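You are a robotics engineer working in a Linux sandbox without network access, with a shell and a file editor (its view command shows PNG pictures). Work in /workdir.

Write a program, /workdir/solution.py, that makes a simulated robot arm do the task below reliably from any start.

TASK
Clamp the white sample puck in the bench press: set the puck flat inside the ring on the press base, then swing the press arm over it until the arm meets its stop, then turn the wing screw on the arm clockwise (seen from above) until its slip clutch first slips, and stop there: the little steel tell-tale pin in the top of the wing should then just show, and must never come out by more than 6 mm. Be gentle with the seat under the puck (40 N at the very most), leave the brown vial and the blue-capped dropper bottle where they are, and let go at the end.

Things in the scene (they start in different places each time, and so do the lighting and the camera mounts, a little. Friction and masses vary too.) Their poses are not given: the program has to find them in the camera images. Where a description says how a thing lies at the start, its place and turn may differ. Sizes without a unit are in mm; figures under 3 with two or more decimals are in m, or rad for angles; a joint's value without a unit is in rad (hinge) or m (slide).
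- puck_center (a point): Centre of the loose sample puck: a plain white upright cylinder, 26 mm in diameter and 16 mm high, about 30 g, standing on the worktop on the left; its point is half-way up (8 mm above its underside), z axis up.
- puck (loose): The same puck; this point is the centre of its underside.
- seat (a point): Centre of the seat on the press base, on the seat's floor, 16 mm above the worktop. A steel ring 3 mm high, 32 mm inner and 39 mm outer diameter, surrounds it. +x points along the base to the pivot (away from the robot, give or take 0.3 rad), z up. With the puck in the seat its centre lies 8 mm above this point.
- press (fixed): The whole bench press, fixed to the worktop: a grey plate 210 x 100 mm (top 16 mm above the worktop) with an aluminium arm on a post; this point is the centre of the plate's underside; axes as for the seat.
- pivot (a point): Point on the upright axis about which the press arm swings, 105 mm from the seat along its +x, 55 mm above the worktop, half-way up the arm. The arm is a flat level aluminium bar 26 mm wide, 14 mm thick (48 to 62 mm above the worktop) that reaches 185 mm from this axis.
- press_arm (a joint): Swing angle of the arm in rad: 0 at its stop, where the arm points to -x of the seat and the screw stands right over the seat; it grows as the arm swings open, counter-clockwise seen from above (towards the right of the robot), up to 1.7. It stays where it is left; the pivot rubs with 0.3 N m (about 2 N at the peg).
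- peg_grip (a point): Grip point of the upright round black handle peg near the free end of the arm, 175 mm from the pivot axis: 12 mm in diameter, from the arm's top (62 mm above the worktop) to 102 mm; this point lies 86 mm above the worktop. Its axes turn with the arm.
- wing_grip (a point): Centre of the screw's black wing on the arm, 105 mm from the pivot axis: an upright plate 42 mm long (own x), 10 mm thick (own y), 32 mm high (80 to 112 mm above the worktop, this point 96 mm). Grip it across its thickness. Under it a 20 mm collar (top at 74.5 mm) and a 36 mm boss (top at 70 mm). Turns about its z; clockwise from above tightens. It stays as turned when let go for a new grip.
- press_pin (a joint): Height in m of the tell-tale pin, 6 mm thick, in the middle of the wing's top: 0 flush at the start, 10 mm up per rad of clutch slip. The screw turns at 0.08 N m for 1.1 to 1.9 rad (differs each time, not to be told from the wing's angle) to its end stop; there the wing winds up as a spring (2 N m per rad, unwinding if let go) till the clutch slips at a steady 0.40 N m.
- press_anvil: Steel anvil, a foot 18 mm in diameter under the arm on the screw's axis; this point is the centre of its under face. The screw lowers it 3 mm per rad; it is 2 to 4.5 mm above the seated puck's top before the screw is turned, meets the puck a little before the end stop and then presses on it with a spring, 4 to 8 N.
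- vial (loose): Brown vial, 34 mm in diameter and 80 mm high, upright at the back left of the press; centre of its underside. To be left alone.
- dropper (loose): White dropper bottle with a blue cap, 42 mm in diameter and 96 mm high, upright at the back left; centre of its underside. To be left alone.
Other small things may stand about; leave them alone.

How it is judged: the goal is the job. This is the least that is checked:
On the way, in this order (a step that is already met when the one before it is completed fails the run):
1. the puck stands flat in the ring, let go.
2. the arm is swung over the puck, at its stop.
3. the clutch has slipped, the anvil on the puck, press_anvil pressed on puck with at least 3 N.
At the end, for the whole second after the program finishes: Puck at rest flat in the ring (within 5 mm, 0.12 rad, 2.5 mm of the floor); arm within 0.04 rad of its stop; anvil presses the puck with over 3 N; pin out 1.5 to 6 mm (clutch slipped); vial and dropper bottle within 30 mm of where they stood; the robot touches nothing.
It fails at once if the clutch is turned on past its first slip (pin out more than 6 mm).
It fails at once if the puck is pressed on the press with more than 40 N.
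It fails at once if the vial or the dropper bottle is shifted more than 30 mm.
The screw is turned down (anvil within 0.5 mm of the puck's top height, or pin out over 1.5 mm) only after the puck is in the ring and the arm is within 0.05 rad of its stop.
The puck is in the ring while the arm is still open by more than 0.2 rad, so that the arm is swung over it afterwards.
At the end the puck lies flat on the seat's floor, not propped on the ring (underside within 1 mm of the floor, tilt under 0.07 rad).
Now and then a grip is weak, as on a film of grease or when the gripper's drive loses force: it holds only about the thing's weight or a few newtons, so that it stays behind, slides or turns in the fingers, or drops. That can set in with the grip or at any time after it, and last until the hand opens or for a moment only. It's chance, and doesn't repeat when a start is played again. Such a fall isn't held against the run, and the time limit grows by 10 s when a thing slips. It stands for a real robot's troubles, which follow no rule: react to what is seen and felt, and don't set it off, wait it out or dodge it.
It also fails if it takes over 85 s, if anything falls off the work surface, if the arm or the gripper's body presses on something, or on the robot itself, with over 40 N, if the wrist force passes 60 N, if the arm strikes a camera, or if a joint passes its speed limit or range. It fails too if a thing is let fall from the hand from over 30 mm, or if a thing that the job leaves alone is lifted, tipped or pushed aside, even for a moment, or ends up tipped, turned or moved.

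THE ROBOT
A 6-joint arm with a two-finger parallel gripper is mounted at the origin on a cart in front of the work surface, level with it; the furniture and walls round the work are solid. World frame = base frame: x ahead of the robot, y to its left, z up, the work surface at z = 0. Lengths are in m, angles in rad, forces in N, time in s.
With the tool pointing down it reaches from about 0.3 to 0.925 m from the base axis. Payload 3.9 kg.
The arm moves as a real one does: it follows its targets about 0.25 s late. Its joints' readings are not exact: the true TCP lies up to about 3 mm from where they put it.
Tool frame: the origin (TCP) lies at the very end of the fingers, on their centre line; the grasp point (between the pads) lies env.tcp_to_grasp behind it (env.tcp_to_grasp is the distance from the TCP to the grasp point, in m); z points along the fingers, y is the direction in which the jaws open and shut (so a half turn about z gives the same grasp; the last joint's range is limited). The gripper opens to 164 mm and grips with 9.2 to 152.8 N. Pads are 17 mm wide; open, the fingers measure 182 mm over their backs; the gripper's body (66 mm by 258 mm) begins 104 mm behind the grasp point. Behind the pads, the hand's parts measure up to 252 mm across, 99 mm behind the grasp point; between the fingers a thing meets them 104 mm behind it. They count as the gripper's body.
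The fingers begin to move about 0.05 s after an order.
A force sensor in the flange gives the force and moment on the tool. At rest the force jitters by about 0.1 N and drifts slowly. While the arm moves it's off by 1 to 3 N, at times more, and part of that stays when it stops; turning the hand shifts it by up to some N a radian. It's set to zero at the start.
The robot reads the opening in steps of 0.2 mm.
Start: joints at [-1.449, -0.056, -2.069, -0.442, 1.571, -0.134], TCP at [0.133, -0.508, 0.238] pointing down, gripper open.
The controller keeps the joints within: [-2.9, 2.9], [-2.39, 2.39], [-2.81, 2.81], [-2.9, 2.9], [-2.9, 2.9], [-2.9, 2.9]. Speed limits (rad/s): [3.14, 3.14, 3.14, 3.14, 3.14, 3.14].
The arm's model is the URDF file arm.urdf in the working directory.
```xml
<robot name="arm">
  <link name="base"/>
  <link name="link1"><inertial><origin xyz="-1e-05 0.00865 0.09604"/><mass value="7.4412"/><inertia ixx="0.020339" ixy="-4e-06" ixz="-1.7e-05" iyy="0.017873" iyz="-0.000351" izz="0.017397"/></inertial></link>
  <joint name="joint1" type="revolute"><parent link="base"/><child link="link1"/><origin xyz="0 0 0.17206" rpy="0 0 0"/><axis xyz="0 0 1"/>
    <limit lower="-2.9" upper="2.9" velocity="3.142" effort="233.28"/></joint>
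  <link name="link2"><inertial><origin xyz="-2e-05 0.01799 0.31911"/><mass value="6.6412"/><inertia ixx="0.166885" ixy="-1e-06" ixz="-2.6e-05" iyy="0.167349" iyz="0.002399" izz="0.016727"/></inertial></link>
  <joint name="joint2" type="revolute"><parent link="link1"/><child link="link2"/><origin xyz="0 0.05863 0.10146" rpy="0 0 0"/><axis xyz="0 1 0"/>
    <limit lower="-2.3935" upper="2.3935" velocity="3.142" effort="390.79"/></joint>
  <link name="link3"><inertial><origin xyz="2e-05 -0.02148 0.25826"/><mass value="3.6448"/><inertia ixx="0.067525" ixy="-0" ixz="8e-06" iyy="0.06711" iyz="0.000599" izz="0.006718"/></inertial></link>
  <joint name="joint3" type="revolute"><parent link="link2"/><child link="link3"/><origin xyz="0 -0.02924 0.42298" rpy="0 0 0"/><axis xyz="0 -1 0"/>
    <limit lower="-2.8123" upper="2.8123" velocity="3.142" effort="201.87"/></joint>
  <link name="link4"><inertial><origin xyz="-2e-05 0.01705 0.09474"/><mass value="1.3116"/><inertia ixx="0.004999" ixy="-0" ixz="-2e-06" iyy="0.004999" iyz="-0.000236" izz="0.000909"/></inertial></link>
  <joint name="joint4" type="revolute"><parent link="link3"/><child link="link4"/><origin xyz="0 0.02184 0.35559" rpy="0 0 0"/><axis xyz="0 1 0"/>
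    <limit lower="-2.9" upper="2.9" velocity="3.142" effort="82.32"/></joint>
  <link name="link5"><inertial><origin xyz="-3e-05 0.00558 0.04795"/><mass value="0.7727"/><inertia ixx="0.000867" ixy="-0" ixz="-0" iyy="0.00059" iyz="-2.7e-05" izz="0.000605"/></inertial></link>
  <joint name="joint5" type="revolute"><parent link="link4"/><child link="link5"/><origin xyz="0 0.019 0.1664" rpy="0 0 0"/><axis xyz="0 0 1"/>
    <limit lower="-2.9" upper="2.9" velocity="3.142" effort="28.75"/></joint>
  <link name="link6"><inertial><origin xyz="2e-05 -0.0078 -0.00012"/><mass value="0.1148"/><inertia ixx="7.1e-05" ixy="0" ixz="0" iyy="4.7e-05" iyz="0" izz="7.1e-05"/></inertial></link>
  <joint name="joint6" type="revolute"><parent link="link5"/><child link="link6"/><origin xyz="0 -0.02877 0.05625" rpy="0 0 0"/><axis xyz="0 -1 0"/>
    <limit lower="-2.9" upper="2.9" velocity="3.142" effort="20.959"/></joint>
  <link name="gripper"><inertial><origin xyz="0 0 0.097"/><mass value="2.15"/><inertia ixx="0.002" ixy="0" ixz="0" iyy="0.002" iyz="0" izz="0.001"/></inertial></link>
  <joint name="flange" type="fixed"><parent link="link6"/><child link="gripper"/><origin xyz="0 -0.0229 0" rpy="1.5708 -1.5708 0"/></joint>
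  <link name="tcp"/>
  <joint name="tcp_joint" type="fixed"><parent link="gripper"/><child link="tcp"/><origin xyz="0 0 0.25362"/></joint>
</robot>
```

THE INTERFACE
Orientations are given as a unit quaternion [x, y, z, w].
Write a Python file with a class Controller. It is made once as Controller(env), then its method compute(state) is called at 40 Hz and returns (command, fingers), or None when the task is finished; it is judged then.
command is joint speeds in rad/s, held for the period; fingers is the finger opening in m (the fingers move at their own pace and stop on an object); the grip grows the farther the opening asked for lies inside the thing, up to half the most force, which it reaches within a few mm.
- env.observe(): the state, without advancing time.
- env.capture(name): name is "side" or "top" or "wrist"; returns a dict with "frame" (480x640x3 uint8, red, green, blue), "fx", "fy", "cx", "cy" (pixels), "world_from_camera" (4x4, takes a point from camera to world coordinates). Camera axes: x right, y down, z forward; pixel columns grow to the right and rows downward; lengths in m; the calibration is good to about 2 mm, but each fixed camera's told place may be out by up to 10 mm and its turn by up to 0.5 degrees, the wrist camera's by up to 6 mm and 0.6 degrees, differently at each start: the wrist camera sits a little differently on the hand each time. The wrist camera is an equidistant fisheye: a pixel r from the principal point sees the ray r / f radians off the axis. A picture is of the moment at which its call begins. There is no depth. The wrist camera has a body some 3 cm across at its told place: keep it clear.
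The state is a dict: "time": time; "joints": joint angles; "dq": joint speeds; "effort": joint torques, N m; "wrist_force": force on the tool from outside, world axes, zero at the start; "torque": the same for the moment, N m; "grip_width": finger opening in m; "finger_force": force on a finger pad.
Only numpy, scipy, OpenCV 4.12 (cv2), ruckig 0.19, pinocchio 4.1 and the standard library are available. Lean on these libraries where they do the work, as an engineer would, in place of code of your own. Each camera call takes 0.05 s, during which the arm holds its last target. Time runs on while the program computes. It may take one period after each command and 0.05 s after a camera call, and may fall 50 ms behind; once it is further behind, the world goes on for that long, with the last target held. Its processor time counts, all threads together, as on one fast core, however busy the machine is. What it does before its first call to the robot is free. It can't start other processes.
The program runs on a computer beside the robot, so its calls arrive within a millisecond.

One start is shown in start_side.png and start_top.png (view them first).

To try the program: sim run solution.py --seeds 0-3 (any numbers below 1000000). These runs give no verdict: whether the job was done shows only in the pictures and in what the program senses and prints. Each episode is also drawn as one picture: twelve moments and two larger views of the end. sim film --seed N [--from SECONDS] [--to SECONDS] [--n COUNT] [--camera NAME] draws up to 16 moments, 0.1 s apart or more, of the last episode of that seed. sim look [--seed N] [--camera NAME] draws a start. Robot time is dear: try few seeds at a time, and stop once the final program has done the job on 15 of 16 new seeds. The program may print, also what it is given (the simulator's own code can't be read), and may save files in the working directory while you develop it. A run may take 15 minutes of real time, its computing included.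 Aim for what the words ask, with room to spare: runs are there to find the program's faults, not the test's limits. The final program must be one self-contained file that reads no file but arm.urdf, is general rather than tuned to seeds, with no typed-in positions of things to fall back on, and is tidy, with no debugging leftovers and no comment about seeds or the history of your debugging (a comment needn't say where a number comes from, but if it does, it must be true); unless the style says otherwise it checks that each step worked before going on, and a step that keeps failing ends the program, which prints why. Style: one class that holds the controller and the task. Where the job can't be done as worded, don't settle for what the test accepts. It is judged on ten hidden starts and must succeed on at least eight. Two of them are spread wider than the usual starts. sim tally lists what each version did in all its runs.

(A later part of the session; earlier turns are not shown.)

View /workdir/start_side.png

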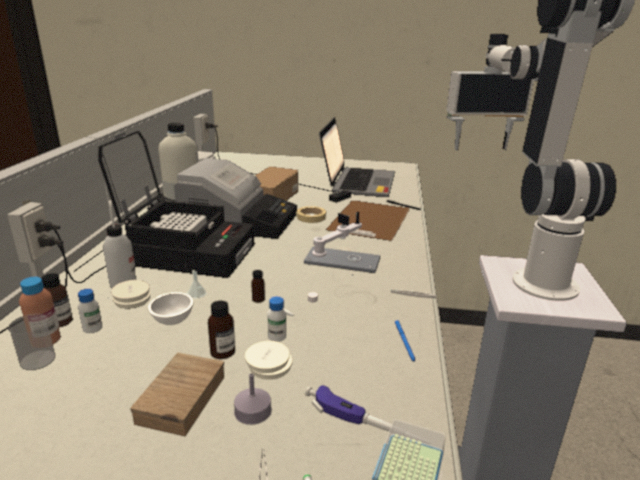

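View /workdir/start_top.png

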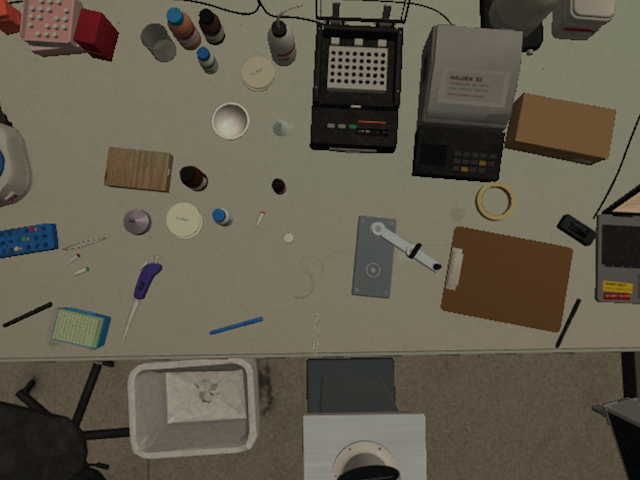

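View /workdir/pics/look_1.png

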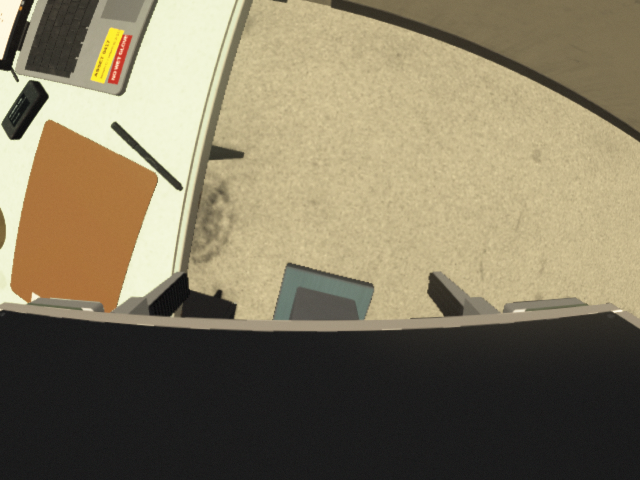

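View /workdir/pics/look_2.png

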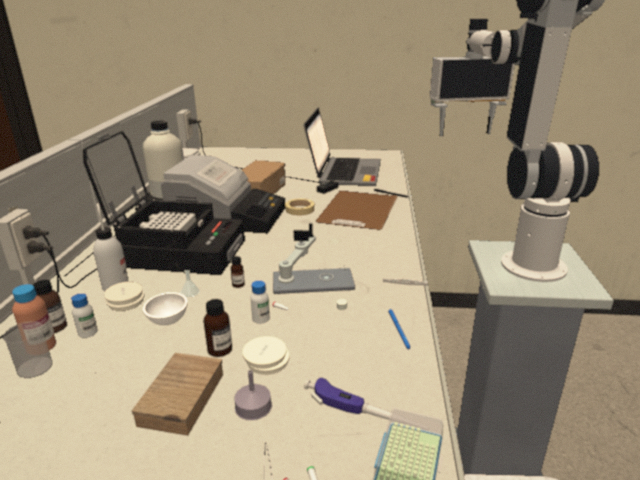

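```bash
cd /workdir; mkdir -p dev; for s in 0 1 2 3 4 5 6 7 8 9 10 11; do p=$(sim look --seed $s --camera top | awk '{print $2}'); cp $p dev/looktop_$s.png; done
python3 -c "
import cv2,numpy as np
ims=[cv2.resize(cv2.imread(f'dev/looktop_{s}.png')[130:370,180:500],None,fx=1.5,fy=1.5) for s in range(12)]
cv2.imwrite('dev/m.png',np.vstack([np.hstack(ims[i:i+4]) for i in (0,4,8)]))"
cat > dev/probe.py <<'E'
import numpy as np, pickle, pinocchio as pin
np.set_printoptions(precision=4,suppress=True)
class Controller:
    def __init__(s,env):
        s.env=env
        print([a for a in dir(env) if not a.startswith('_')], env.tcp_to_grasp)
        m=pin.buildModelFromUrdf('arm.urdf');d=m.createData()
        st=env.observe();print(st)
        pin.framesForwardKinematics(m,d,np.array(st['joints']));T=d.oMf[m.getFrameId('tcp')].homogeneous;print(T)
        for n in ('top','side','wrist'):
            c=env.capture(n);print(n,{k:v for k,v in c.items() if k!='frame'})
        print(np.linalg.inv(T)@c['world_from_camera'])
    def compute(s,st): return None
E
sim run dev/probe.py --seeds 0
```

View /workdir/dev/m.png

```text
seed 0: ran (1.45 s)
  peaks (forces smoothed over 0.04 s; joint_speed as a share of its limit): {'wrist_N': 0.04, 'joint_speed': 0.0}
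  printed:
    ['MotionError', 'capture', 'observe', 'tcp_to_grasp'] 0.0115
    {'time': 0.0, 'joints': array([-1.4492, -0.056 , -2.0695, -0.4414,  1.5708, -0.1342]), 'dq': array([ 0.0003, -0.0002, -0.0011, -0.0006, -0.0006, -0.    ]), 'effort': array([  0.0042, -26.6468,  29.5783,  -7.8035,   0.0128,   0.0024]), 'wrist_force': array([0., 0., 0.]), 'torque': array([-0.    , -0.0006,  0.0004]), 'finger_force': 0.0, 'grip_width': 0.164138}
    [[ 0.253  -0.9675 -0.0002  0.1328]
     [-0.9675 -0.253   0.0014 -0.5075]
     [-0.0014 -0.0002 -1.      0.2379]
     [ 0.      0.      0.      1.    ]]
    top {'fx': 539.6298878981102, 'fy': 539.6298878981102, 'cx': 322.92590317256673, 'cy': 237.9189037433446, 'world_from_camera': array([[-0.0002, -0.9974,  0.072 ,  0.5119],
           [-1.    ,  0.0001, -0.0013,  0.0977],
           [ 0.0012, -0.072 , -0.9974,  1.4092],
           [ 0.    ,  0.    ,  0.    ,  1.    ]])}
    side {'fx': 501.5975728173071, 'fy': 501.5975728173071, 'cx': 321.09472260929044, 'cy': 244.98167646831024, 'world_from_camera': array([[-0.9942, -0.037 ,  0.1008,  0.4528],
           [-0.1069,  0.4278, -0.8975,  1.2634],
           [-0.0099, -0.9031, -0.4293,  0.6515],
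           [ 0.    ,  0.    ,  0.    ,  1.    ]])}
    wrist {'fx': 371.64829954431775, 'fy': 371.64829954431775, 'cx': 319.7884812714029, 'cy': 241.35731481165251, 'world_from_camera': array([[-0.9675, -0.2455, -0.0605,  0.1501],
           [-0.2529,  0.9402,  0.2284, -0.5888],
           [ 0.0008,  0.2363, -0.9717,  0.4713],
           [ 0.    ,  0.    ,  0.    ,  1.    ]])}
    [[-0.0001 -0.972  -0.2349  0.0827]
     [ 1.     -0.0004  0.001   0.0038]
     [-0.001  -0.2349  0.972  -0.2335]
     [ 0.      0.      0.      1.    ]]
1 run
```

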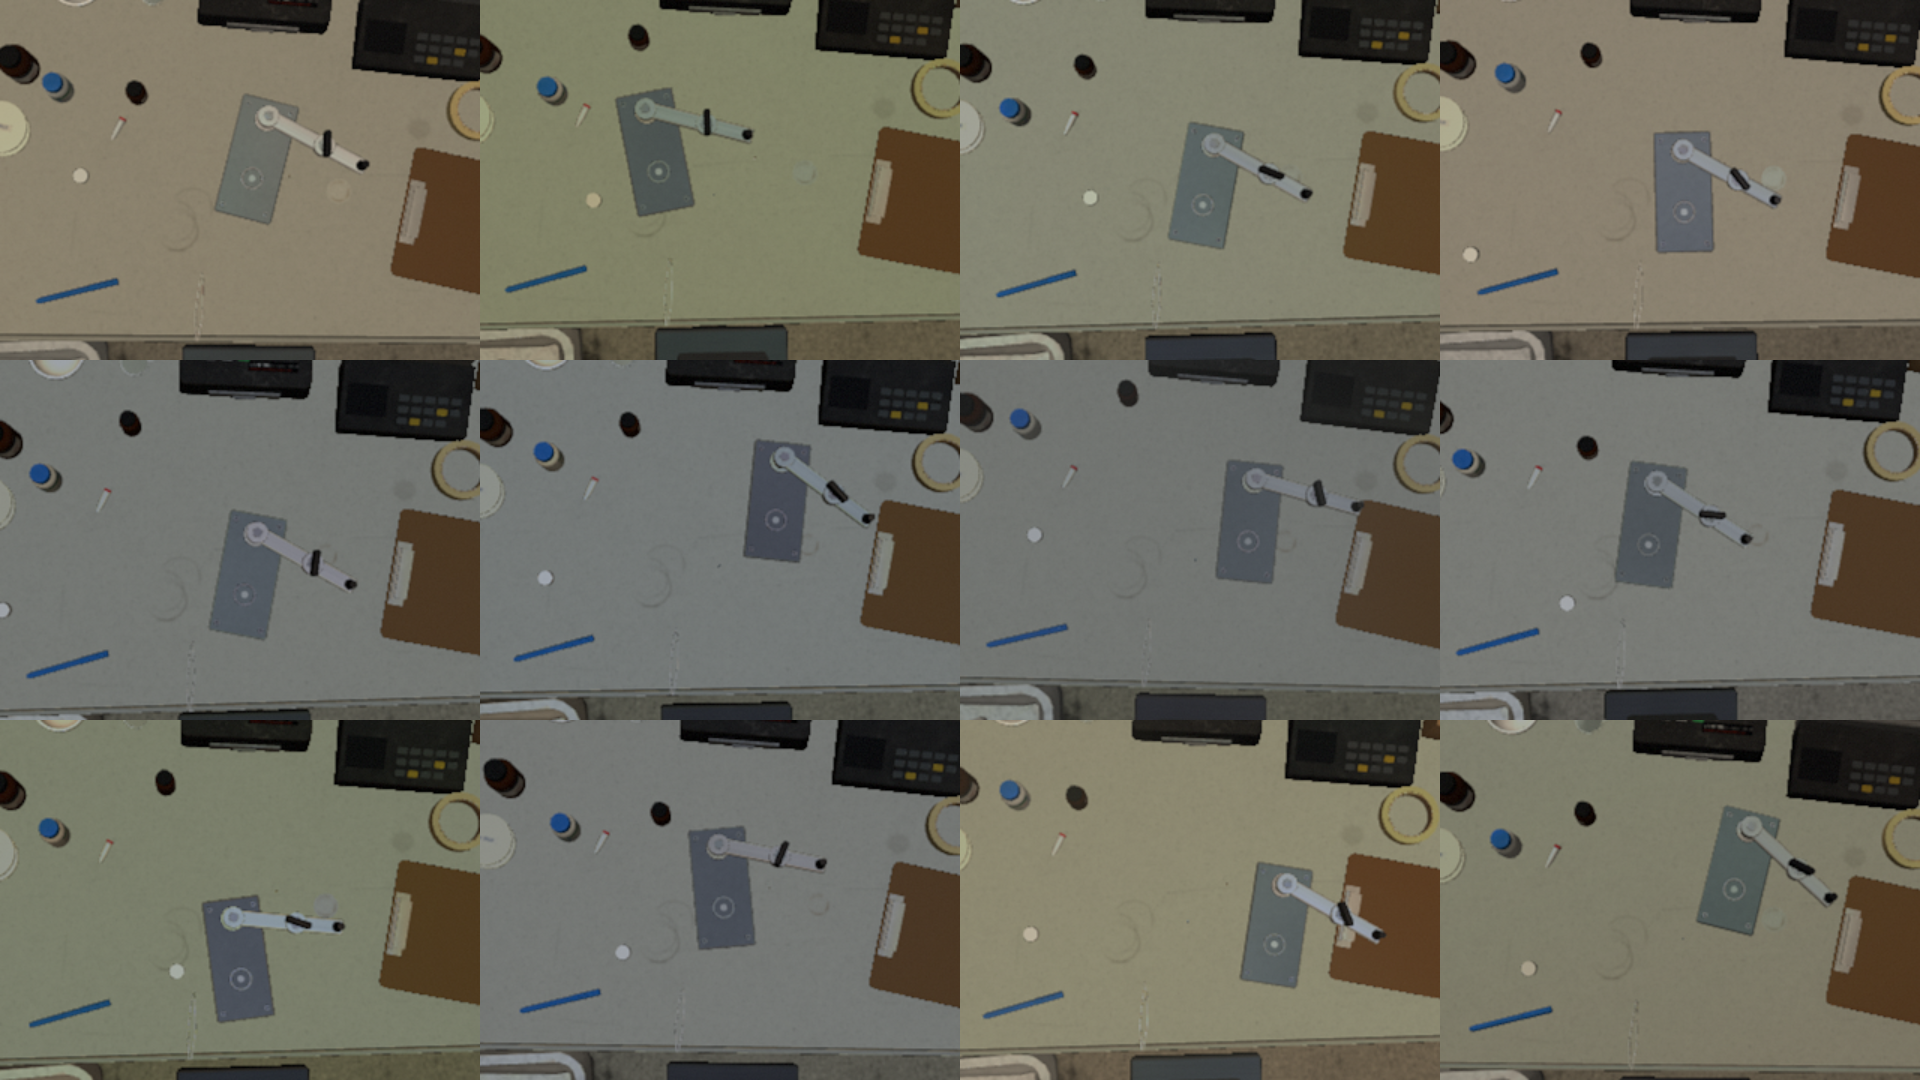

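```bash
cd /workdir; cat > dev/probe2.py <<'E'
import numpy as np, pickle, pinocchio as pin, time
from ruckig import Ruckig, InputParameter, Trajectory
DT=0.025
class Controller:
    def __init__(s,env):
        s.env=env
        s.m=pin.buildModelFromUrdf('arm.urdf');s.d=s.m.createData();s.f=s.m.getFrameId('tcp')
        s.st=env.observe();s.q=np.array(s.st['joints']);s.g=0.164
        s.log=[];s.views=[];s.task=s.run()
    def fk(s,q):
        pin.framesForwardKinematics(s.m,s.d,q);return s.d.oMf[s.f].copy()
    def ik(s,p,q):
        c,n=np.cos(p[3]),np.sin(p[3])
        G=pin.SE3(np.array([[c,n,0],[n,-c,0],[0,0,-1.]]),np.array(p[:3]))
        for i in range(20):
            e=pin.log6(s.fk(q).actInv(G)).vector
            if np.abs(e).max()<1e-6:break
            q=q+np.linalg.solve(pin.computeFrameJacobian(s.m,s.d,q,s.f),e)
        return q
    def move(s,p):
        i=InputParameter(4);i.current_position=list(s.p);i.target_position=list(p)
        i.max_velocity=[.4,.4,.3,1.8];i.max_acceleration=[1,1,1,5];i.max_jerk=[6,6,6,30]
        t=Trajectory(4);Ruckig(4).calculate(i,t)
        for k in range(1,int(t.duration/DT)+2):
            s.p=np.array(t.at_time(min(k*DT,t.duration))[0]);q=s.ik(s.p,s.q);v=(q-s.q)/DT;s.q=q
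            yield v
    def wait(s,T):
        for k in range(int(T/DT)):yield np.zeros(6)
    def snap(s,n='wrist'):
        st=s.env.observe();c=s.env.capture(n);c['T']=s.fk(np.array(st['joints'])).homogeneous;c['name']=n;c['q']=st['joints'];c['g']=st['grip_width'];s.views.append(c)
    def run(s):
        s.snap('top');s.snap('side');s.snap()
        s.p=np.r_[s.fk(s.q).translation,s.q[0]-s.q[5]]
        yield from s.move([.42,-.25,.24,-.6])
        for p,g in (([.5,.03,.2,0],.164),([.5,.1,.14,0],.06),([.5,.03,.14,1.57],.026),([.5,.03,.14,-1.57],.0)):
            s.g=g
            yield from s.move(p);yield from s.wait(1.0);s.snap()
        pickle.dump((s.log,s.views),open('dev/p2_%d.pkl'%(time.time()*1000%1e9),'wb'))
    def compute(s,st):
        s.st=st;q=s.q.copy();v=next(s.task,None)
        if v is None:return None
        s.log.append(dict(st,qc=q,v=v,g=s.g));return v,s.g
E
sim run dev/probe2.py --seeds 2; ls dev/*.pkl
cat > dev/a.py <<'E'
import pickle,glob,numpy as np,cv2
np.set_printoptions(precision=4,suppress=True,linewidth=200)
log,views=pickle.load(open(glob.glob('dev/p2_*')[0],'rb'))
for l in log[::4]:print('%.3f'%l['time'],l['qc'][[0,2,5]],(l['joints']-l['qc'])*1000,l['wrist_force'].round(1),l['torque'].round(3),'%.4f'%l['grip_width'])
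ims=[v['frame'][...,::-1] for v in views[3:]]
cv2.imwrite('dev/m.png',cv2.resize(np.vstack([np.hstack(ims[:2]),np.hstack(ims[2:])]),None,fx=1.5,fy=1.5))
for v in views[2:]:print((np.linalg.inv(v['T'])@v['world_from_camera'])[:3].ravel())
E
python3 dev/a.py
```

View /workdir/dev/m.png

```text
seed 2: ran (12.62 s)
  peaks (forces smoothed over 0.04 s; joint_speed as a share of its limit): {'wrist_N': 2.67, 'joint_speed': 0.6}
seed 2 drawn, picture: /workdir/pics/film_2_2.png
1 run
dev/p2_215688656.pkl
0.000 [-1.4492 -2.0695 -0.1342] [0. 0. 0. 0. 0. 0.] [0. 0. 0.] [-0.     0.001  0.001] 0.1641
0.250 [-1.447  -2.0725 -0.1371] [-2.1519  2.5878  2.9174  1.7184  0.0045  2.8534] [-0.  -0.1  0. ] [-0.001  0.005 -0.001] 0.1639
0.350 [-1.4319 -2.0831 -0.1561] [-17.1566  14.6037  13.4361  -0.1174  -0.0043  21.8317] [-0.4 -0.7 -0.2] [-0.047  0.051 -0.011] 0.1639
0.450 [-1.3944 -2.1074 -0.1849] [-50.2955  38.4752  34.2225  -4.2789  -0.0194  44.3276] [-1.1 -1.2 -0.2] [-0.129  0.138 -0.025] 0.1639
0.550 [-1.3308 -2.1405 -0.1949] [-97.8779  65.5013  56.0861 -10.9373  -0.0344  38.2287] [-2.  -1.8  0.4] [-0.19   0.199 -0.01 ] 0.1639
0.650 [-1.2409 -2.169  -0.1786] [-153.3991   77.9788   64.2195  -15.8224   -0.0391    4.3939] [-3.1 -1.1 -0. ] [-0.174  0.224 -0.015] 0.1639
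0.750 [-1.1366 -2.1846 -0.1479] [-201.0653   67.4815   53.8067  -15.8849   -0.0344  -33.0403] [-1.2 -1.7 -0.6] [-0.118  0.198 -0.015] 0.1639
0.850 [-1.0276 -2.1886 -0.1125] [-231.849    43.0537   33.7675  -11.7351   -0.017   -60.7024] [-1.1 -0.2  0.2] [-0.067  0.105 -0.026] 0.1639
0.950 [-0.918  -2.1822 -0.0765] [-247.9289   13.0801   10.5457   -5.1802   -0.0056  -75.1017] [-0.6  0.4  0.8] [-0.034  0.054 -0.013] 0.1639
1.050 [-0.8187 -2.171  -0.0508] [-245.0482  -11.0402   -8.0152    0.2652    0.0029  -71.6302] [ 0.5 -0.2  0.2] [-0.02  -0.002 -0.005] 0.1639
1.150 [-0.7441 -2.1594 -0.0497] [-215.9195  -24.9759  -19.653     3.2035    0.0252  -42.5134] [0.8 0.3 1.1] [ 0.057 -0.105 -0.004] 0.1639
1.250 [-0.6995 -2.1498 -0.0682] [-165.1794  -28.7552  -23.5686    4.8686    0.043    -2.4646] [ 1.8  1.6 -0.9] [ 0.12  -0.168 -0.002] 0.1639
1.350 [-0.6829 -2.1455 -0.0798] [-104.9205  -22.7367  -19.1086    3.4201    0.0567   14.8447] [ 1.2  2.4 -1. ] [ 0.189 -0.215  0.006] 0.1639
1.450 [-0.6811 -2.1448 -0.0811] [-54.0151 -13.5976 -11.8649   1.6044   0.1796  12.1521] [ 2.   2.8 -0.9] [ 0.195 -0.204  0.015] 0.1639
1.550 [-0.6782 -2.1462 -0.0832] [-27.3779  -9.5703  -5.2304   4.231    0.162    8.4413] [ 1.3  2.4 -0.5] [ 0.137 -0.12   0.   ] 0.1639
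1.650 [-0.6596 -2.1505 -0.0978] [-31.4631 -13.4404   2.2622  14.9121   0.1361  19.1428] [-0.1  1.1  0.3] [ 0.021 -0.029 -0.015] 0.1639
1.750 [-0.6226 -2.1607 -0.1188] [-56.7026  -9.9056  12.9345  21.4105   0.1101  33.8466] [-0.7 -0.4 -0.8] [-0.075  0.049 -0.025] 0.1639
1.850 [-0.5679 -2.1782 -0.1252] [-91.6043   2.5257  28.3827  22.4832   0.0968  27.5846] [ 0.  -0.5 -0.1] [-0.192  0.006 -0.027] 0.1639
1.950 [-0.4951 -2.1989 -0.1136] [-130.8526   15.3497   39.8036   21.9223    0.0998    3.0496] [-1.  -0.3 -0.2] [-0.234 -0.007 -0.022] 0.1639
2.050 [-0.4121 -2.216  -0.0918] [-164.4445   18.9124   42.3758   22.3227    0.1007  -23.6217] [ 0.1 -1.4 -0.1] [-0.196  0.006 -0.023] 0.1639
2.150 [-0.3265 -2.2261 -0.0672] [-185.5655    9.9382   35.6225   24.6563    0.1116  -43.1062] [-0.4  0.2 -0.1] [-0.135 -0.002 -0.019] 0.1639
2.250 [-0.2419 -2.2287 -0.0438] [-194.9018   -6.6354   22.9006   28.4555    0.1197  -51.3164] [-1.4  0.8  0.3] [-0.067 -0.017 -0.019] 0.1639
2.350 [-0.1701 -2.2239 -0.0332] [-185.9012  -26.9695    7.3243   32.5199    0.1339  -41.9676] [0.1 2.7 0.1] [ 0.006 -0.008 -0.006] 0.1639
2.450 [-0.1197 -2.2144 -0.0439] [-156.6416  -44.2819   -6.5777   35.0442    0.1517  -12.7869] [-0.5  3.2 -0.3] [ 0.099 -0.017 -0.014] 0.1639
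2.550 [-0.0908 -2.2038 -0.0678] [-115.2577  -54.0282  -17.0192   35.6004    0.1632   20.0064] [-1.4  3.7  0.2] [ 0.166 -0.01  -0.022] 0.1639
2.650 [-0.0814 -2.1998 -0.0799] [-70.3307 -47.944  -15.7773  31.9322   0.1686  28.5688] [-0.4  4.7 -0.5] [ 0.19  -0.031 -0.007] 0.1639
2.750 [-0.0807 -2.1997 -0.0807] [-35.1546 -27.9373  -9.0268  18.7043   0.1643  17.5291] [ 0.3  5.4 -0.8] [ 0.163 -0.07   0.001] 0.1639
2.850 [-0.0807 -2.1997 -0.0807] [-15.9109 -13.46    -4.3384   8.9076   0.1526   8.6473] [-0.9  3.7 -0.9] [ 0.108 -0.066 -0.006] 0.1639
2.950 [-0.0807 -2.1997 -0.0807] [-7.0585 -6.1863 -1.7374  3.7907  0.1395  3.9271] [-0.5  2.7 -0.6] [ 0.048 -0.044 -0.004] 0.1639
3.050 [-0.0807 -2.1997 -0.0807] [-3.2454 -2.9489 -0.4674  1.417   0.134   1.7067] [-0.6  1.9 -0.1] [ 0.016 -0.031 -0.012] 0.1639
3.150 [-0.0807 -2.1997 -0.0807] [-1.5974 -1.5452  0.1248  0.3698  0.1327  0.7174] [-0.   2.1  0. ] [-0.006 -0.017 -0.002] 0.1639
3.250 [-0.0807 -2.1997 -0.0807] [-0.8466 -0.9226  0.3959 -0.0808  0.1328  0.2941] [-0.3  1.8  0.2] [-0.014 -0.017 -0.006] 0.1639
3.350 [-0.0807 -2.1997 -0.0807] [-0.4675 -0.6299  0.5201 -0.2747  0.131   0.1156] [-0.1  1.8  0.3] [-0.022 -0.01  -0.001] 0.1639
3.450 [-0.0807 -2.1997 -0.0807] [-0.2617 -0.4822  0.58   -0.3577  0.1309  0.0427] [-0.3  1.9  0.2] [-0.024 -0.012 -0.004] 0.1639
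3.550 [-0.0807 -2.1997 -0.0807] [-0.1388 -0.4062  0.6103 -0.3938  0.1302  0.0142] [0.  1.7 0.4] [-0.015 -0.011 -0.005] 0.1639
3.650 [-0.0807 -2.1997 -0.0807] [-0.0728 -0.3671  0.6259 -0.4073  0.1308  0.0035] [-0.1  1.7  0.3] [-0.024 -0.009 -0.001] 0.1639
3.800 [-0.0807 -2.1997 -0.0807] [-0.0545 -0.3661  0.6638 -0.3639  0.129  -0.0339] [0.  1.8 0.5] [-0.029 -0.006 -0.002] 0.1639
3.900 [-0.0768 -2.2031 -0.0768] [-3.9195 -3.6929  4.0733  6.3687  0.0115 -3.9276] [-0.1  1.7  0.5] [-0.033 -0.012 -0.004] 0.1579
4.000 [-0.0583 -2.218  -0.0583] [-21.4753 -18.9094  18.9625  35.6211  -0.1099 -22.4246] [-0.1  1.6  0.5] [-0.081  0.031  0.002] 0.1442
4.100 [-0.0243 -2.2393 -0.0243] [-49.2709 -42.2911  36.3012  74.3009  -0.307  -49.8389] [0.3 0.5 1.7] [-0.16  -0.014 -0.001] 0.1295
4.200 [ 0.0139 -2.2582  0.0139] [-70.5828 -61.9054  42.4404 100.8831  -0.3232 -70.7049] [-1.4  1.9  1.6] [-0.162  0.005 -0.03 ] 0.1147
4.300 [ 0.0443 -2.273   0.0443] [-73.8498 -71.2697  40.6852 109.1928  -0.3098 -74.0793] [0.3 1.9 0.4] [-0.074 -0.018 -0.007] 0.0997
4.400 [ 0.0575 -2.28    0.0574] [-55.9174 -59.2234  30.7496  87.72    -0.2897 -56.3859] [-0.2  3.3 -0. ] [ 0.026 -0.019  0.01 ] 0.0847
4.500 [ 0.0592 -2.2809  0.0592] [-31.1725 -34.3608  17.6396  50.5732  -0.2757 -31.9969] [-1.7  5.  -0.1] [ 0.108 -0.031 -0.024] 0.0700
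4.600 [ 0.0592 -2.2809  0.0592] [-14.5352 -16.3433   8.8739  24.2253  -0.2828 -15.4834] [-0.1  3.3 -0.6] [ 0.084 -0.007 -0.011] 0.0612
4.700 [ 0.0592 -2.2809  0.0592] [-6.3481 -7.4062  4.5127 10.6192 -0.2887 -7.0309] [-0.3  2.2  0.2] [ 0.05  -0.008 -0.006] 0.0601
4.800 [ 0.0592 -2.2809  0.0592] [-2.7764 -3.4916  2.5159  4.325  -0.2953 -3.1013] [ 0.2  2.7 -0.3] [ 0.013 -0.004  0.007] 0.0599
4.900 [ 0.0592 -2.2809  0.0592] [-1.2892 -1.815   1.5781  1.5728 -0.2988 -1.3519] [ 0.   2.4 -0. ] [-0.009 -0.007 -0.002] 0.0599
5.000 [ 0.0592 -2.2809  0.0592] [-0.6557 -1.0692  1.121   0.4018 -0.3011 -0.5855] [ 0.   2.6 -0.1] [-0.024 -0.011 -0.   ] 0.0599
5.100 [ 0.0592 -2.2809  0.0592] [-0.3609 -0.7154  0.8916 -0.0883 -0.3008 -0.2573] [ 0.2  2.3 -0.1] [-0.02   0.003  0.005] 0.0599
5.200 [ 0.0592 -2.2809  0.0592] [-0.2081 -0.5293  0.7752 -0.2889 -0.2984 -0.1155] [ 0.   2.6 -0.1] [-0.028 -0.009 -0.005] 0.0599
5.300 [ 0.0592 -2.2809  0.0592] [-0.117  -0.4344  0.716  -0.3712 -0.2989 -0.0535] [-0.1  2.5  0.1] [-0.02  -0.014  0.002] 0.0599
5.400 [ 0.0592 -2.2809  0.0592] [-0.0652 -0.3793  0.6809 -0.4057 -0.298  -0.0259] [-0.2  2.4  0.3] [-0.027 -0.014 -0.002] 0.0599
5.500 [ 0.0592 -2.2809  0.0592] [-0.0312 -0.3522  0.6651 -0.4165 -0.2991 -0.0145] [-0.3  2.3  0.2] [-0.023 -0.009 -0.006] 0.0599
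5.650 [ 0.0572 -2.2814  0.0522] [ 1.963   0.1022  1.1383 -0.371  -0.1017  6.9704] [-0.2  2.5  0.1] [-0.032 -0.014 -0.009] 0.0567
5.750 [ 0.0475 -2.2837  0.0077] [11.6841  2.1884  3.363  -0.1335 -0.0629 51.1308] [-0.2  2.2  0.4] [-0.018 -0.011 -0.02 ] 0.0439
5.850 [ 0.036  -2.2863 -0.0872] [ 20.63     4.527    5.1468   0.0044   0.1639 130.9159] [-0.6  2.8  0.5] [ 0.033 -0.039 -0.015] 0.0302
5.950 [ 0.0244 -2.2888 -0.2318] [ 25.1124   5.7439   5.8674   0.1239   0.1545 231.8131] [-0.7  3.4 -0.5] [ 0.007 -0.015 -0.017] 0.0265
6.050 [ 0.0128 -2.291  -0.4133] [ 27.2187   5.9862   6.0357   0.102    0.1529 329.9249] [-1.8  3.6  0.7] [-0.019 -0.029 -0.028] 0.0261
6.150 [ 0.0011 -2.2932 -0.6049] [ 28.1629   5.8796   5.888    0.072    0.1513 395.8819] [-0.9  4.2 -0.2] [-0.013 -0.023 -0.011] 0.0261
6.250 [-0.0105 -2.2951 -0.7965] [ 28.593    5.6299   5.5977   0.0334   0.1495 429.7055] [-1.2  2.6 -0. ] [-0.014 -0.019 -0.01 ] 0.0261
6.350 [-0.0222 -2.2969 -0.9882] [ 28.7919   5.3194   5.2466  -0.0113   0.1512 445.4381] [-2.1  4.5 -0.1] [-0.008 -0.036 -0.003] 0.0259
6.450 [-0.0339 -2.2985 -1.1798] [ 28.8966   4.9834   4.8699  -0.0564   0.1499 452.3182] [-2.2  3.6  0.4] [-0.028 -0.032 -0.005] 0.0259
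6.550 [-0.0456 -2.2999 -1.3612] [ 28.9554   4.6353   4.4801  -0.0981   0.1503 445.0747] [-1.9  3.4 -0.5] [-0.021 -0.031  0.012] 0.0259
6.650 [-0.0573 -2.3012 -1.5053] [ 28.9923   4.2798   4.0857  -0.1371   0.1477 401.4312] [-3.1  3.  -1. ] [-0.025 -0.036  0.026] 0.0259
6.750 [-0.069  -2.3023 -1.5998] [ 29.014    3.9236   3.6911  -0.1766   0.1483 321.2151] [-2.1  3.7  0. ] [-0.014 -0.033  0.035] 0.0259
6.850 [-0.0788 -2.3031 -1.644 ] [ 27.1261   3.4284   3.1521  -0.2238   0.148  219.7746] [-3.   3.2  0.3] [-0.018 -0.032  0.049] 0.0259
6.950 [-0.0807 -2.3033 -1.6507] [ 17.7965   2.5133   2.1551  -0.3074   0.1421 120.9292] [-3.8  2.9  0.3] [-0.049 -0.033  0.058] 0.0259
7.050 [-0.0807 -2.3033 -1.6507] [ 9.3619  1.7952  1.3739 -0.3732  0.1395 57.7797] [-4.1  2.5  0. ] [-0.061 -0.046  0.042] 0.0259
7.150 [-0.0807 -2.3033 -1.6507] [ 4.7668  1.3695  0.9525 -0.3964  0.1426 26.0956] [-3.6  2.9  0.3] [-0.047 -0.034  0.036] 0.0259
7.250 [-0.0807 -2.3033 -1.6507] [ 2.4293  0.8238  0.7696 -0.3969  0.1468 11.43  ] [-5.1  2.7  0.1] [-0.024 -0.051  0.036] 0.0259
7.350 [-0.0807 -2.3033 -1.6507] [ 1.2433  0.3515  0.6997 -0.3957  0.1466  4.9445] [-4.8  3.2 -0.1] [-0.038 -0.049  0.045] 0.0259
7.450 [-0.0807 -2.3033 -1.6507] [ 0.6358  0.041   0.6691 -0.3958  0.1481  2.1266] [-4.4  3.1 -0.1] [-0.023 -0.04   0.045] 0.0259
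7.550 [-0.0807 -2.3033 -1.6507] [ 0.3151 -0.141   0.653  -0.3967  0.1477  0.9205] [-4.6  3.1 -0. ] [-0.02  -0.032  0.038] 0.0259
7.650 [-0.0807 -2.3033 -1.6507] [ 0.149  -0.2346  0.6465 -0.396   0.151   0.4011] [-4.8  3.  -0.1] [-0.016 -0.038  0.038] 0.0259
7.750 [-0.0807 -2.3033 -1.6507] [ 0.0634 -0.2836  0.6439 -0.396   0.1481  0.1772] [-4.7  3.1 -0.4] [-0.019 -0.038  0.036] 0.0259
7.850 [-0.0807 -2.3033 -1.6507] [ 0.0215 -0.3053  0.6384 -0.4709  0.1483  0.0784] [-4.6  3.1 -0.2] [-0.015 -0.035  0.042] 0.0259
7.950 [-0.0807 -2.3033 -1.6507] [ 0.0054 -0.3165  0.6377 -0.4818  0.1486  0.0389] [-4.6  3.1 -0.1] [-0.022 -0.035  0.046] 0.0259
8.100 [-0.0807 -2.3033 -1.6457] [-0.0028 -0.3201  0.6366 -0.4828  0.1507 -4.987 ] [-4.5  2.9 -0. ] [-0.015 -0.04   0.034] 0.0227
8.200 [-0.0807 -2.3033 -1.6109] [ -0.0053  -0.3198   0.6377  -0.4812   0.1481 -39.7226] [-4.4  3.1 -0.1] [-0.021 -0.038  0.042] 0.0098
8.300 [-0.0807 -2.3033 -1.5276] [  -0.0048   -0.3198    0.6379   -0.4783    0.1485 -111.6077] [-4.5  3.4 -0.3] [-0.015 -0.042  0.051] 0.0013
8.400 [-0.0807 -2.3033 -1.3946] [  -0.0031   -0.3183    0.6375   -0.482     0.1479 -207.9122] [-3.6  3.  -0.1] [-0.025 -0.037  0.043] 0.0004
8.500 [-0.0807 -2.3033 -1.2247] [  -0.0047   -0.3195    0.6382   -0.4794    0.15   -303.881 ] [-3.4  2.  -0.5] [-0.013 -0.03   0.039] 0.0004
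8.600 [-0.0807 -2.3033 -1.0447] [  -0.005    -0.3212    0.6371   -0.4818    0.152  -368.8473] [-2.9  2.9 -0.7] [-0.01  -0.026  0.029] 0.0004
8.700 [-0.0807 -2.3033 -0.8647] [  -0.0062   -0.32      0.6382   -0.483     0.1515 -402.2116] [-3.3  3.1 -0.6] [-0.014 -0.026  0.021] 0.0004
8.800 [-0.0807 -2.3033 -0.6847] [  -0.0055   -0.3208    0.6392   -0.4837    0.1513 -417.7194] [-2.1  2.7  0.8] [-0.018 -0.027  0.02 ] 0.0004
8.900 [-0.0807 -2.3033 -0.5047] [  -0.0052   -0.3214    0.6374   -0.4847    0.152  -424.5945] [-1.8  3.7 -0.2] [-0.024 -0.012  0.012] 0.0004
9.000 [-0.0807 -2.3033 -0.3247] [  -0.0055   -0.3224    0.6356   -0.4866    0.1514 -427.57  ] [-3.   3.4  0.1] [-0.022 -0.02  -0.008] 0.0004
9.100 [-0.0807 -2.3033 -0.1447] [  -0.0061   -0.3197    0.6367   -0.4868    0.1523 -428.8355] [-1.6  3.5  0.3] [-0.041 -0.025  0.002] 0.0004
9.200 [-0.0807 -2.3033  0.0353] [  -0.0052   -0.3195    0.6356   -0.4872    0.1528 -429.3661] [-0.9  3.8 -1.4] [-0.018 -0.016 -0.011] 0.0004
9.300 [-0.0807 -2.3033  0.2153] [  -0.007    -0.3196    0.6364   -0.4878    0.1515 -429.593 ] [-0.7  2.9 -0.1] [-0.027 -0.018 -0.021] 0.0004
9.400 [-0.0807 -2.3033  0.3953] [  -0.0053   -0.3188    0.6358   -0.4886    0.1527 -429.6854] [-0.5  3.1  0.1] [-0.015 -0.005 -0.017] 0.0004
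9.500 [-0.0807 -2.3033  0.5753] [  -0.0064   -0.3186    0.6366   -0.4916    0.1508 -429.7249] [-0.2  1.7 -0.7] [-0.022 -0.004 -0.014] 0.0004
9.600 [-0.0807 -2.3033  0.7553] [  -0.0053   -0.3189    0.6335   -0.4918    0.15   -429.7433] [ 0.4  1.4 -0.7] [-0.02  -0.01  -0.011] 0.0004
9.700 [-0.0807 -2.3033  0.9353] [  -0.0069   -0.3165    0.6337   -0.494     0.1478 -429.7478] [0.7 1.1 0.1] [-0.024 -0.008 -0.027] 0.0004
9.800 [-0.0807 -2.3033  1.1144] [  -0.0063   -0.3192    0.635    -0.4933    0.1458 -428.8939] [ 0.1  0.7 -0.5] [-0.01  -0.016 -0.012] 0.0004
9.900 [-0.0807 -2.3033  1.2764] [  -0.0033   -0.3178    0.6337   -0.495     0.1473 -411.1427] [ 0.3  0.2 -0.8] [-0.008 -0.021 -0.002] 0.0004
10.000 [-0.0807 -2.3033  1.3953] [  -0.003    -0.3172    0.6366   -0.494     0.1468 -354.9098] [-0.6  0.7  0.8] [-0.009 -0.004 -0.013] 0.0004
10.100 [-0.0807 -2.3033  1.4642] [  -0.0051   -0.318     0.634    -0.4941    0.1477 -266.9944] [ 0.7 -0.6 -0.7] [ 0.002 -0.003  0.   ] 0.0004
10.200 [-0.0807 -2.3033  1.4875] [  -0.0044   -0.3167    0.6353   -0.4935    0.1477 -166.4477] [-0.3 -0.6 -0. ] [-0.002 -0.006 -0.015] 0.0004
10.300 [-0.0807 -2.3033  1.4893] [ -0.005   -0.3164   0.6355  -0.4946   0.147  -85.3802] [ 0.4 -0.7 -0.6] [-0.009 -0.008 -0.01 ] 0.0004
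10.400 [-0.0807 -2.3033  1.4893] [ -0.0055  -0.3181   0.6363  -0.4956   0.1478 -39.7026] [-0.7 -0.5 -0.1] [-0.009 -0.009 -0.005] 0.0004
10.500 [-0.0807 -2.3033  1.4893] [ -0.008   -0.3176   0.6352  -0.494    0.1468 -17.6613] [-0.7 -0.7 -0.5] [-0.002 -0.016  0.01 ] 0.0004
10.600 [-0.0807 -2.3033  1.4893] [-0.0059 -0.3188  0.6344 -0.4935  0.1461 -7.6861] [-0.7 -0.9 -0.3] [-0.001 -0.015  0.018] 0.0004
10.700 [-0.0807 -2.3033  1.4893] [-0.0066 -0.3191  0.6344 -0.4949  0.147  -3.3134] [ 0.1 -0.4 -0.3] [-0.002 -0.009  0.009] 0.0004
10.800 [-0.0807 -2.3033  1.4893] [-0.0047 -0.3174  0.635  -0.493   0.1477 -1.4264] [-0.1 -0.7 -0.1] [-0.004 -0.007  0.012] 0.0004
10.900 [-0.0807 -2.3033  1.4893] [-0.0056 -0.3179  0.6362 -0.496   0.1481 -0.6186] [-0.1 -0.8 -0.2] [-0.005 -0.008  0.017] 0.0004
11.000 [-0.0807 -2.3033  1.4893] [-0.0052 -0.3164  0.6369 -0.4966  0.1459 -0.2712] [-0.1 -0.8 -0.4] [ 0.003 -0.013  0.022] 0.0004
11.100 [-0.0807 -2.3033  1.4893] [-0.0037 -0.3181  0.6353 -0.4949  0.1465 -0.1225] [-0.1 -0.8 -0.3] [ 0.002 -0.007  0.012] 0.0004
11.200 [-0.0807 -2.3033  1.4893] [-0.0052 -0.318   0.6347 -0.494   0.146  -0.0583] [-0.  -0.7 -0.2] [-0.004 -0.008  0.02 ] 0.0004
[-0.0001 -0.972  -0.2349  0.0827  1.     -0.0004  0.001   0.0038 -0.001  -0.2349  0.972  -0.2335]
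[-0.0001 -0.972  -0.2349  0.0827  1.     -0.0004  0.001   0.0038 -0.001  -0.2349  0.972  -0.2335]
[-0.0001 -0.972  -0.2349  0.0827  1.     -0.0004  0.001   0.0038 -0.001  -0.2349  0.972  -0.2335]
[-0.0001 -0.972  -0.2349  0.0827  1.     -0.0004  0.001   0.0038 -0.001  -0.2349  0.972  -0.2335]
[-0.0001 -0.972  -0.2349  0.0827  1.     -0.0004  0.001   0.0038 -0.001  -0.2349  0.972  -0.2335]
```

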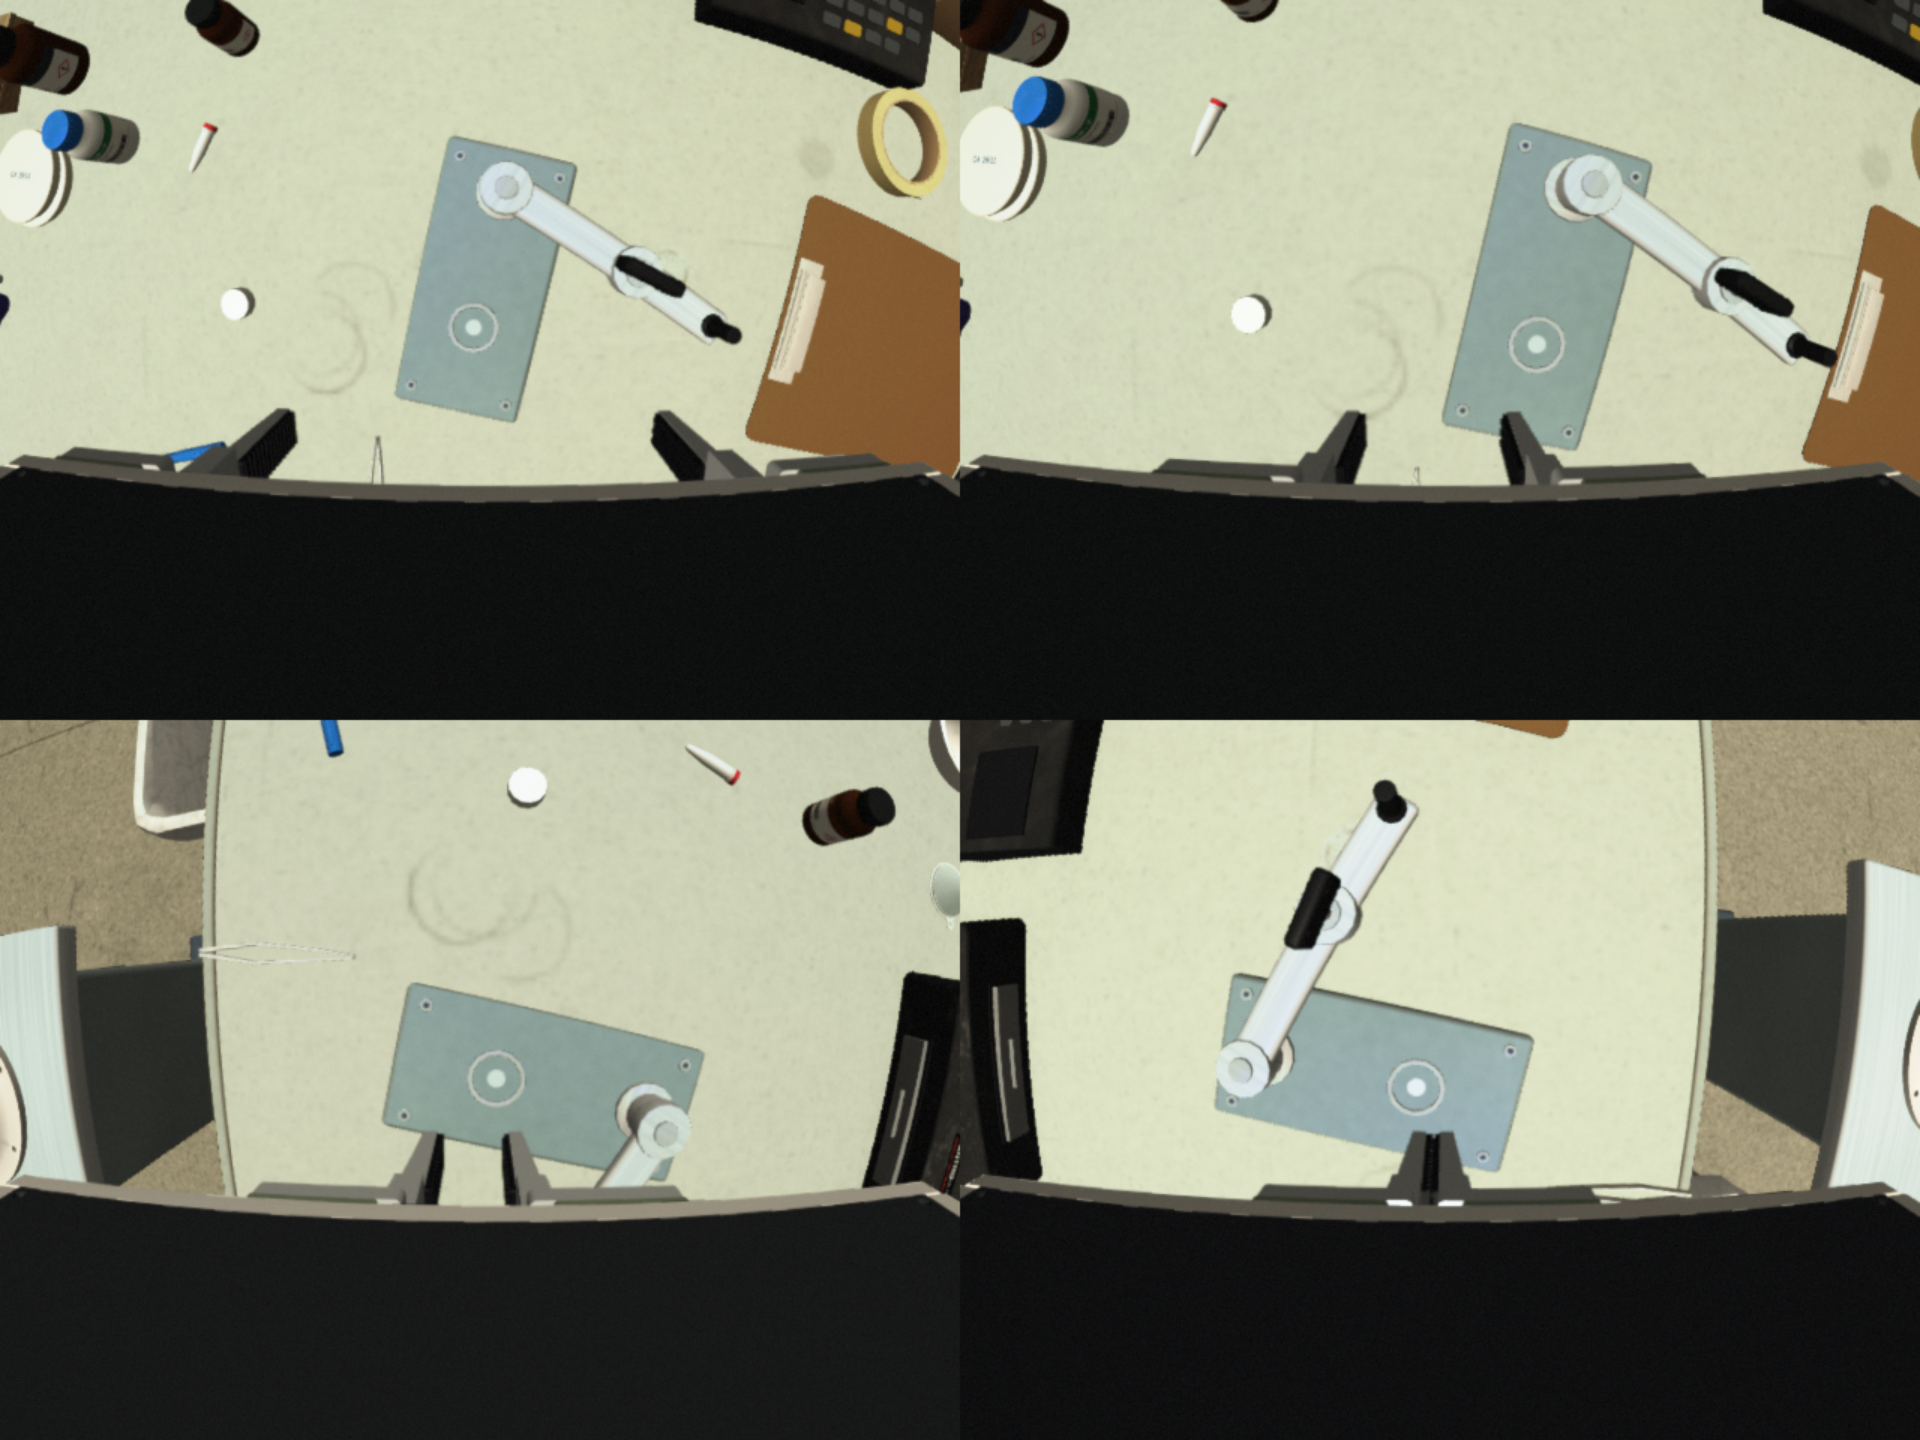

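```bash
cd /workdir; cat > dev/b.py <<'E'
import pickle,glob,numpy as np,cv2
np.set_printoptions(precision=4,suppress=True,linewidth=200)
log,views=pickle.load(open(glob.glob('dev/p2_*')[0],'rb'))
def proj(v,P):
    W=v['world_from_camera'];p=(P-W[:3,3])@W[:3,:3]
    if v['name']=='wrist':
        r=np.hypot(p[...,0],p[...,1]);k=np.arctan2(r,p[...,2])/r
    else:k=1/p[...,2]
    return np.stack([v['cx']+v['fx']*k*p[...,0],v['cy']+v['fy']*k*p[...,1]],-1)
def rect(v,c,z,h,res):
    a=np.arange(-h,h,res);X,Y=np.meshgrid(c[0]-a,c[1]-a,indexing='ij')
    uv=proj(v,np.stack([X,Y,np.full_like(X,z)],-1)).astype('f4')
    return cv2.remap(v['frame'],uv[...,0],uv[...,1],cv2.INTER_CUBIC)[...,::-1]
ims=[rect(v,(.55,.0),.016,.16,.0005) for v in views[:2]+views[3:]]
cv2.imwrite('dev/m.png',np.vstack([np.hstack(ims[:3]),np.hstack(ims[3:])]))
E
python3 dev/b.py
```

View /workdir/dev/m.png

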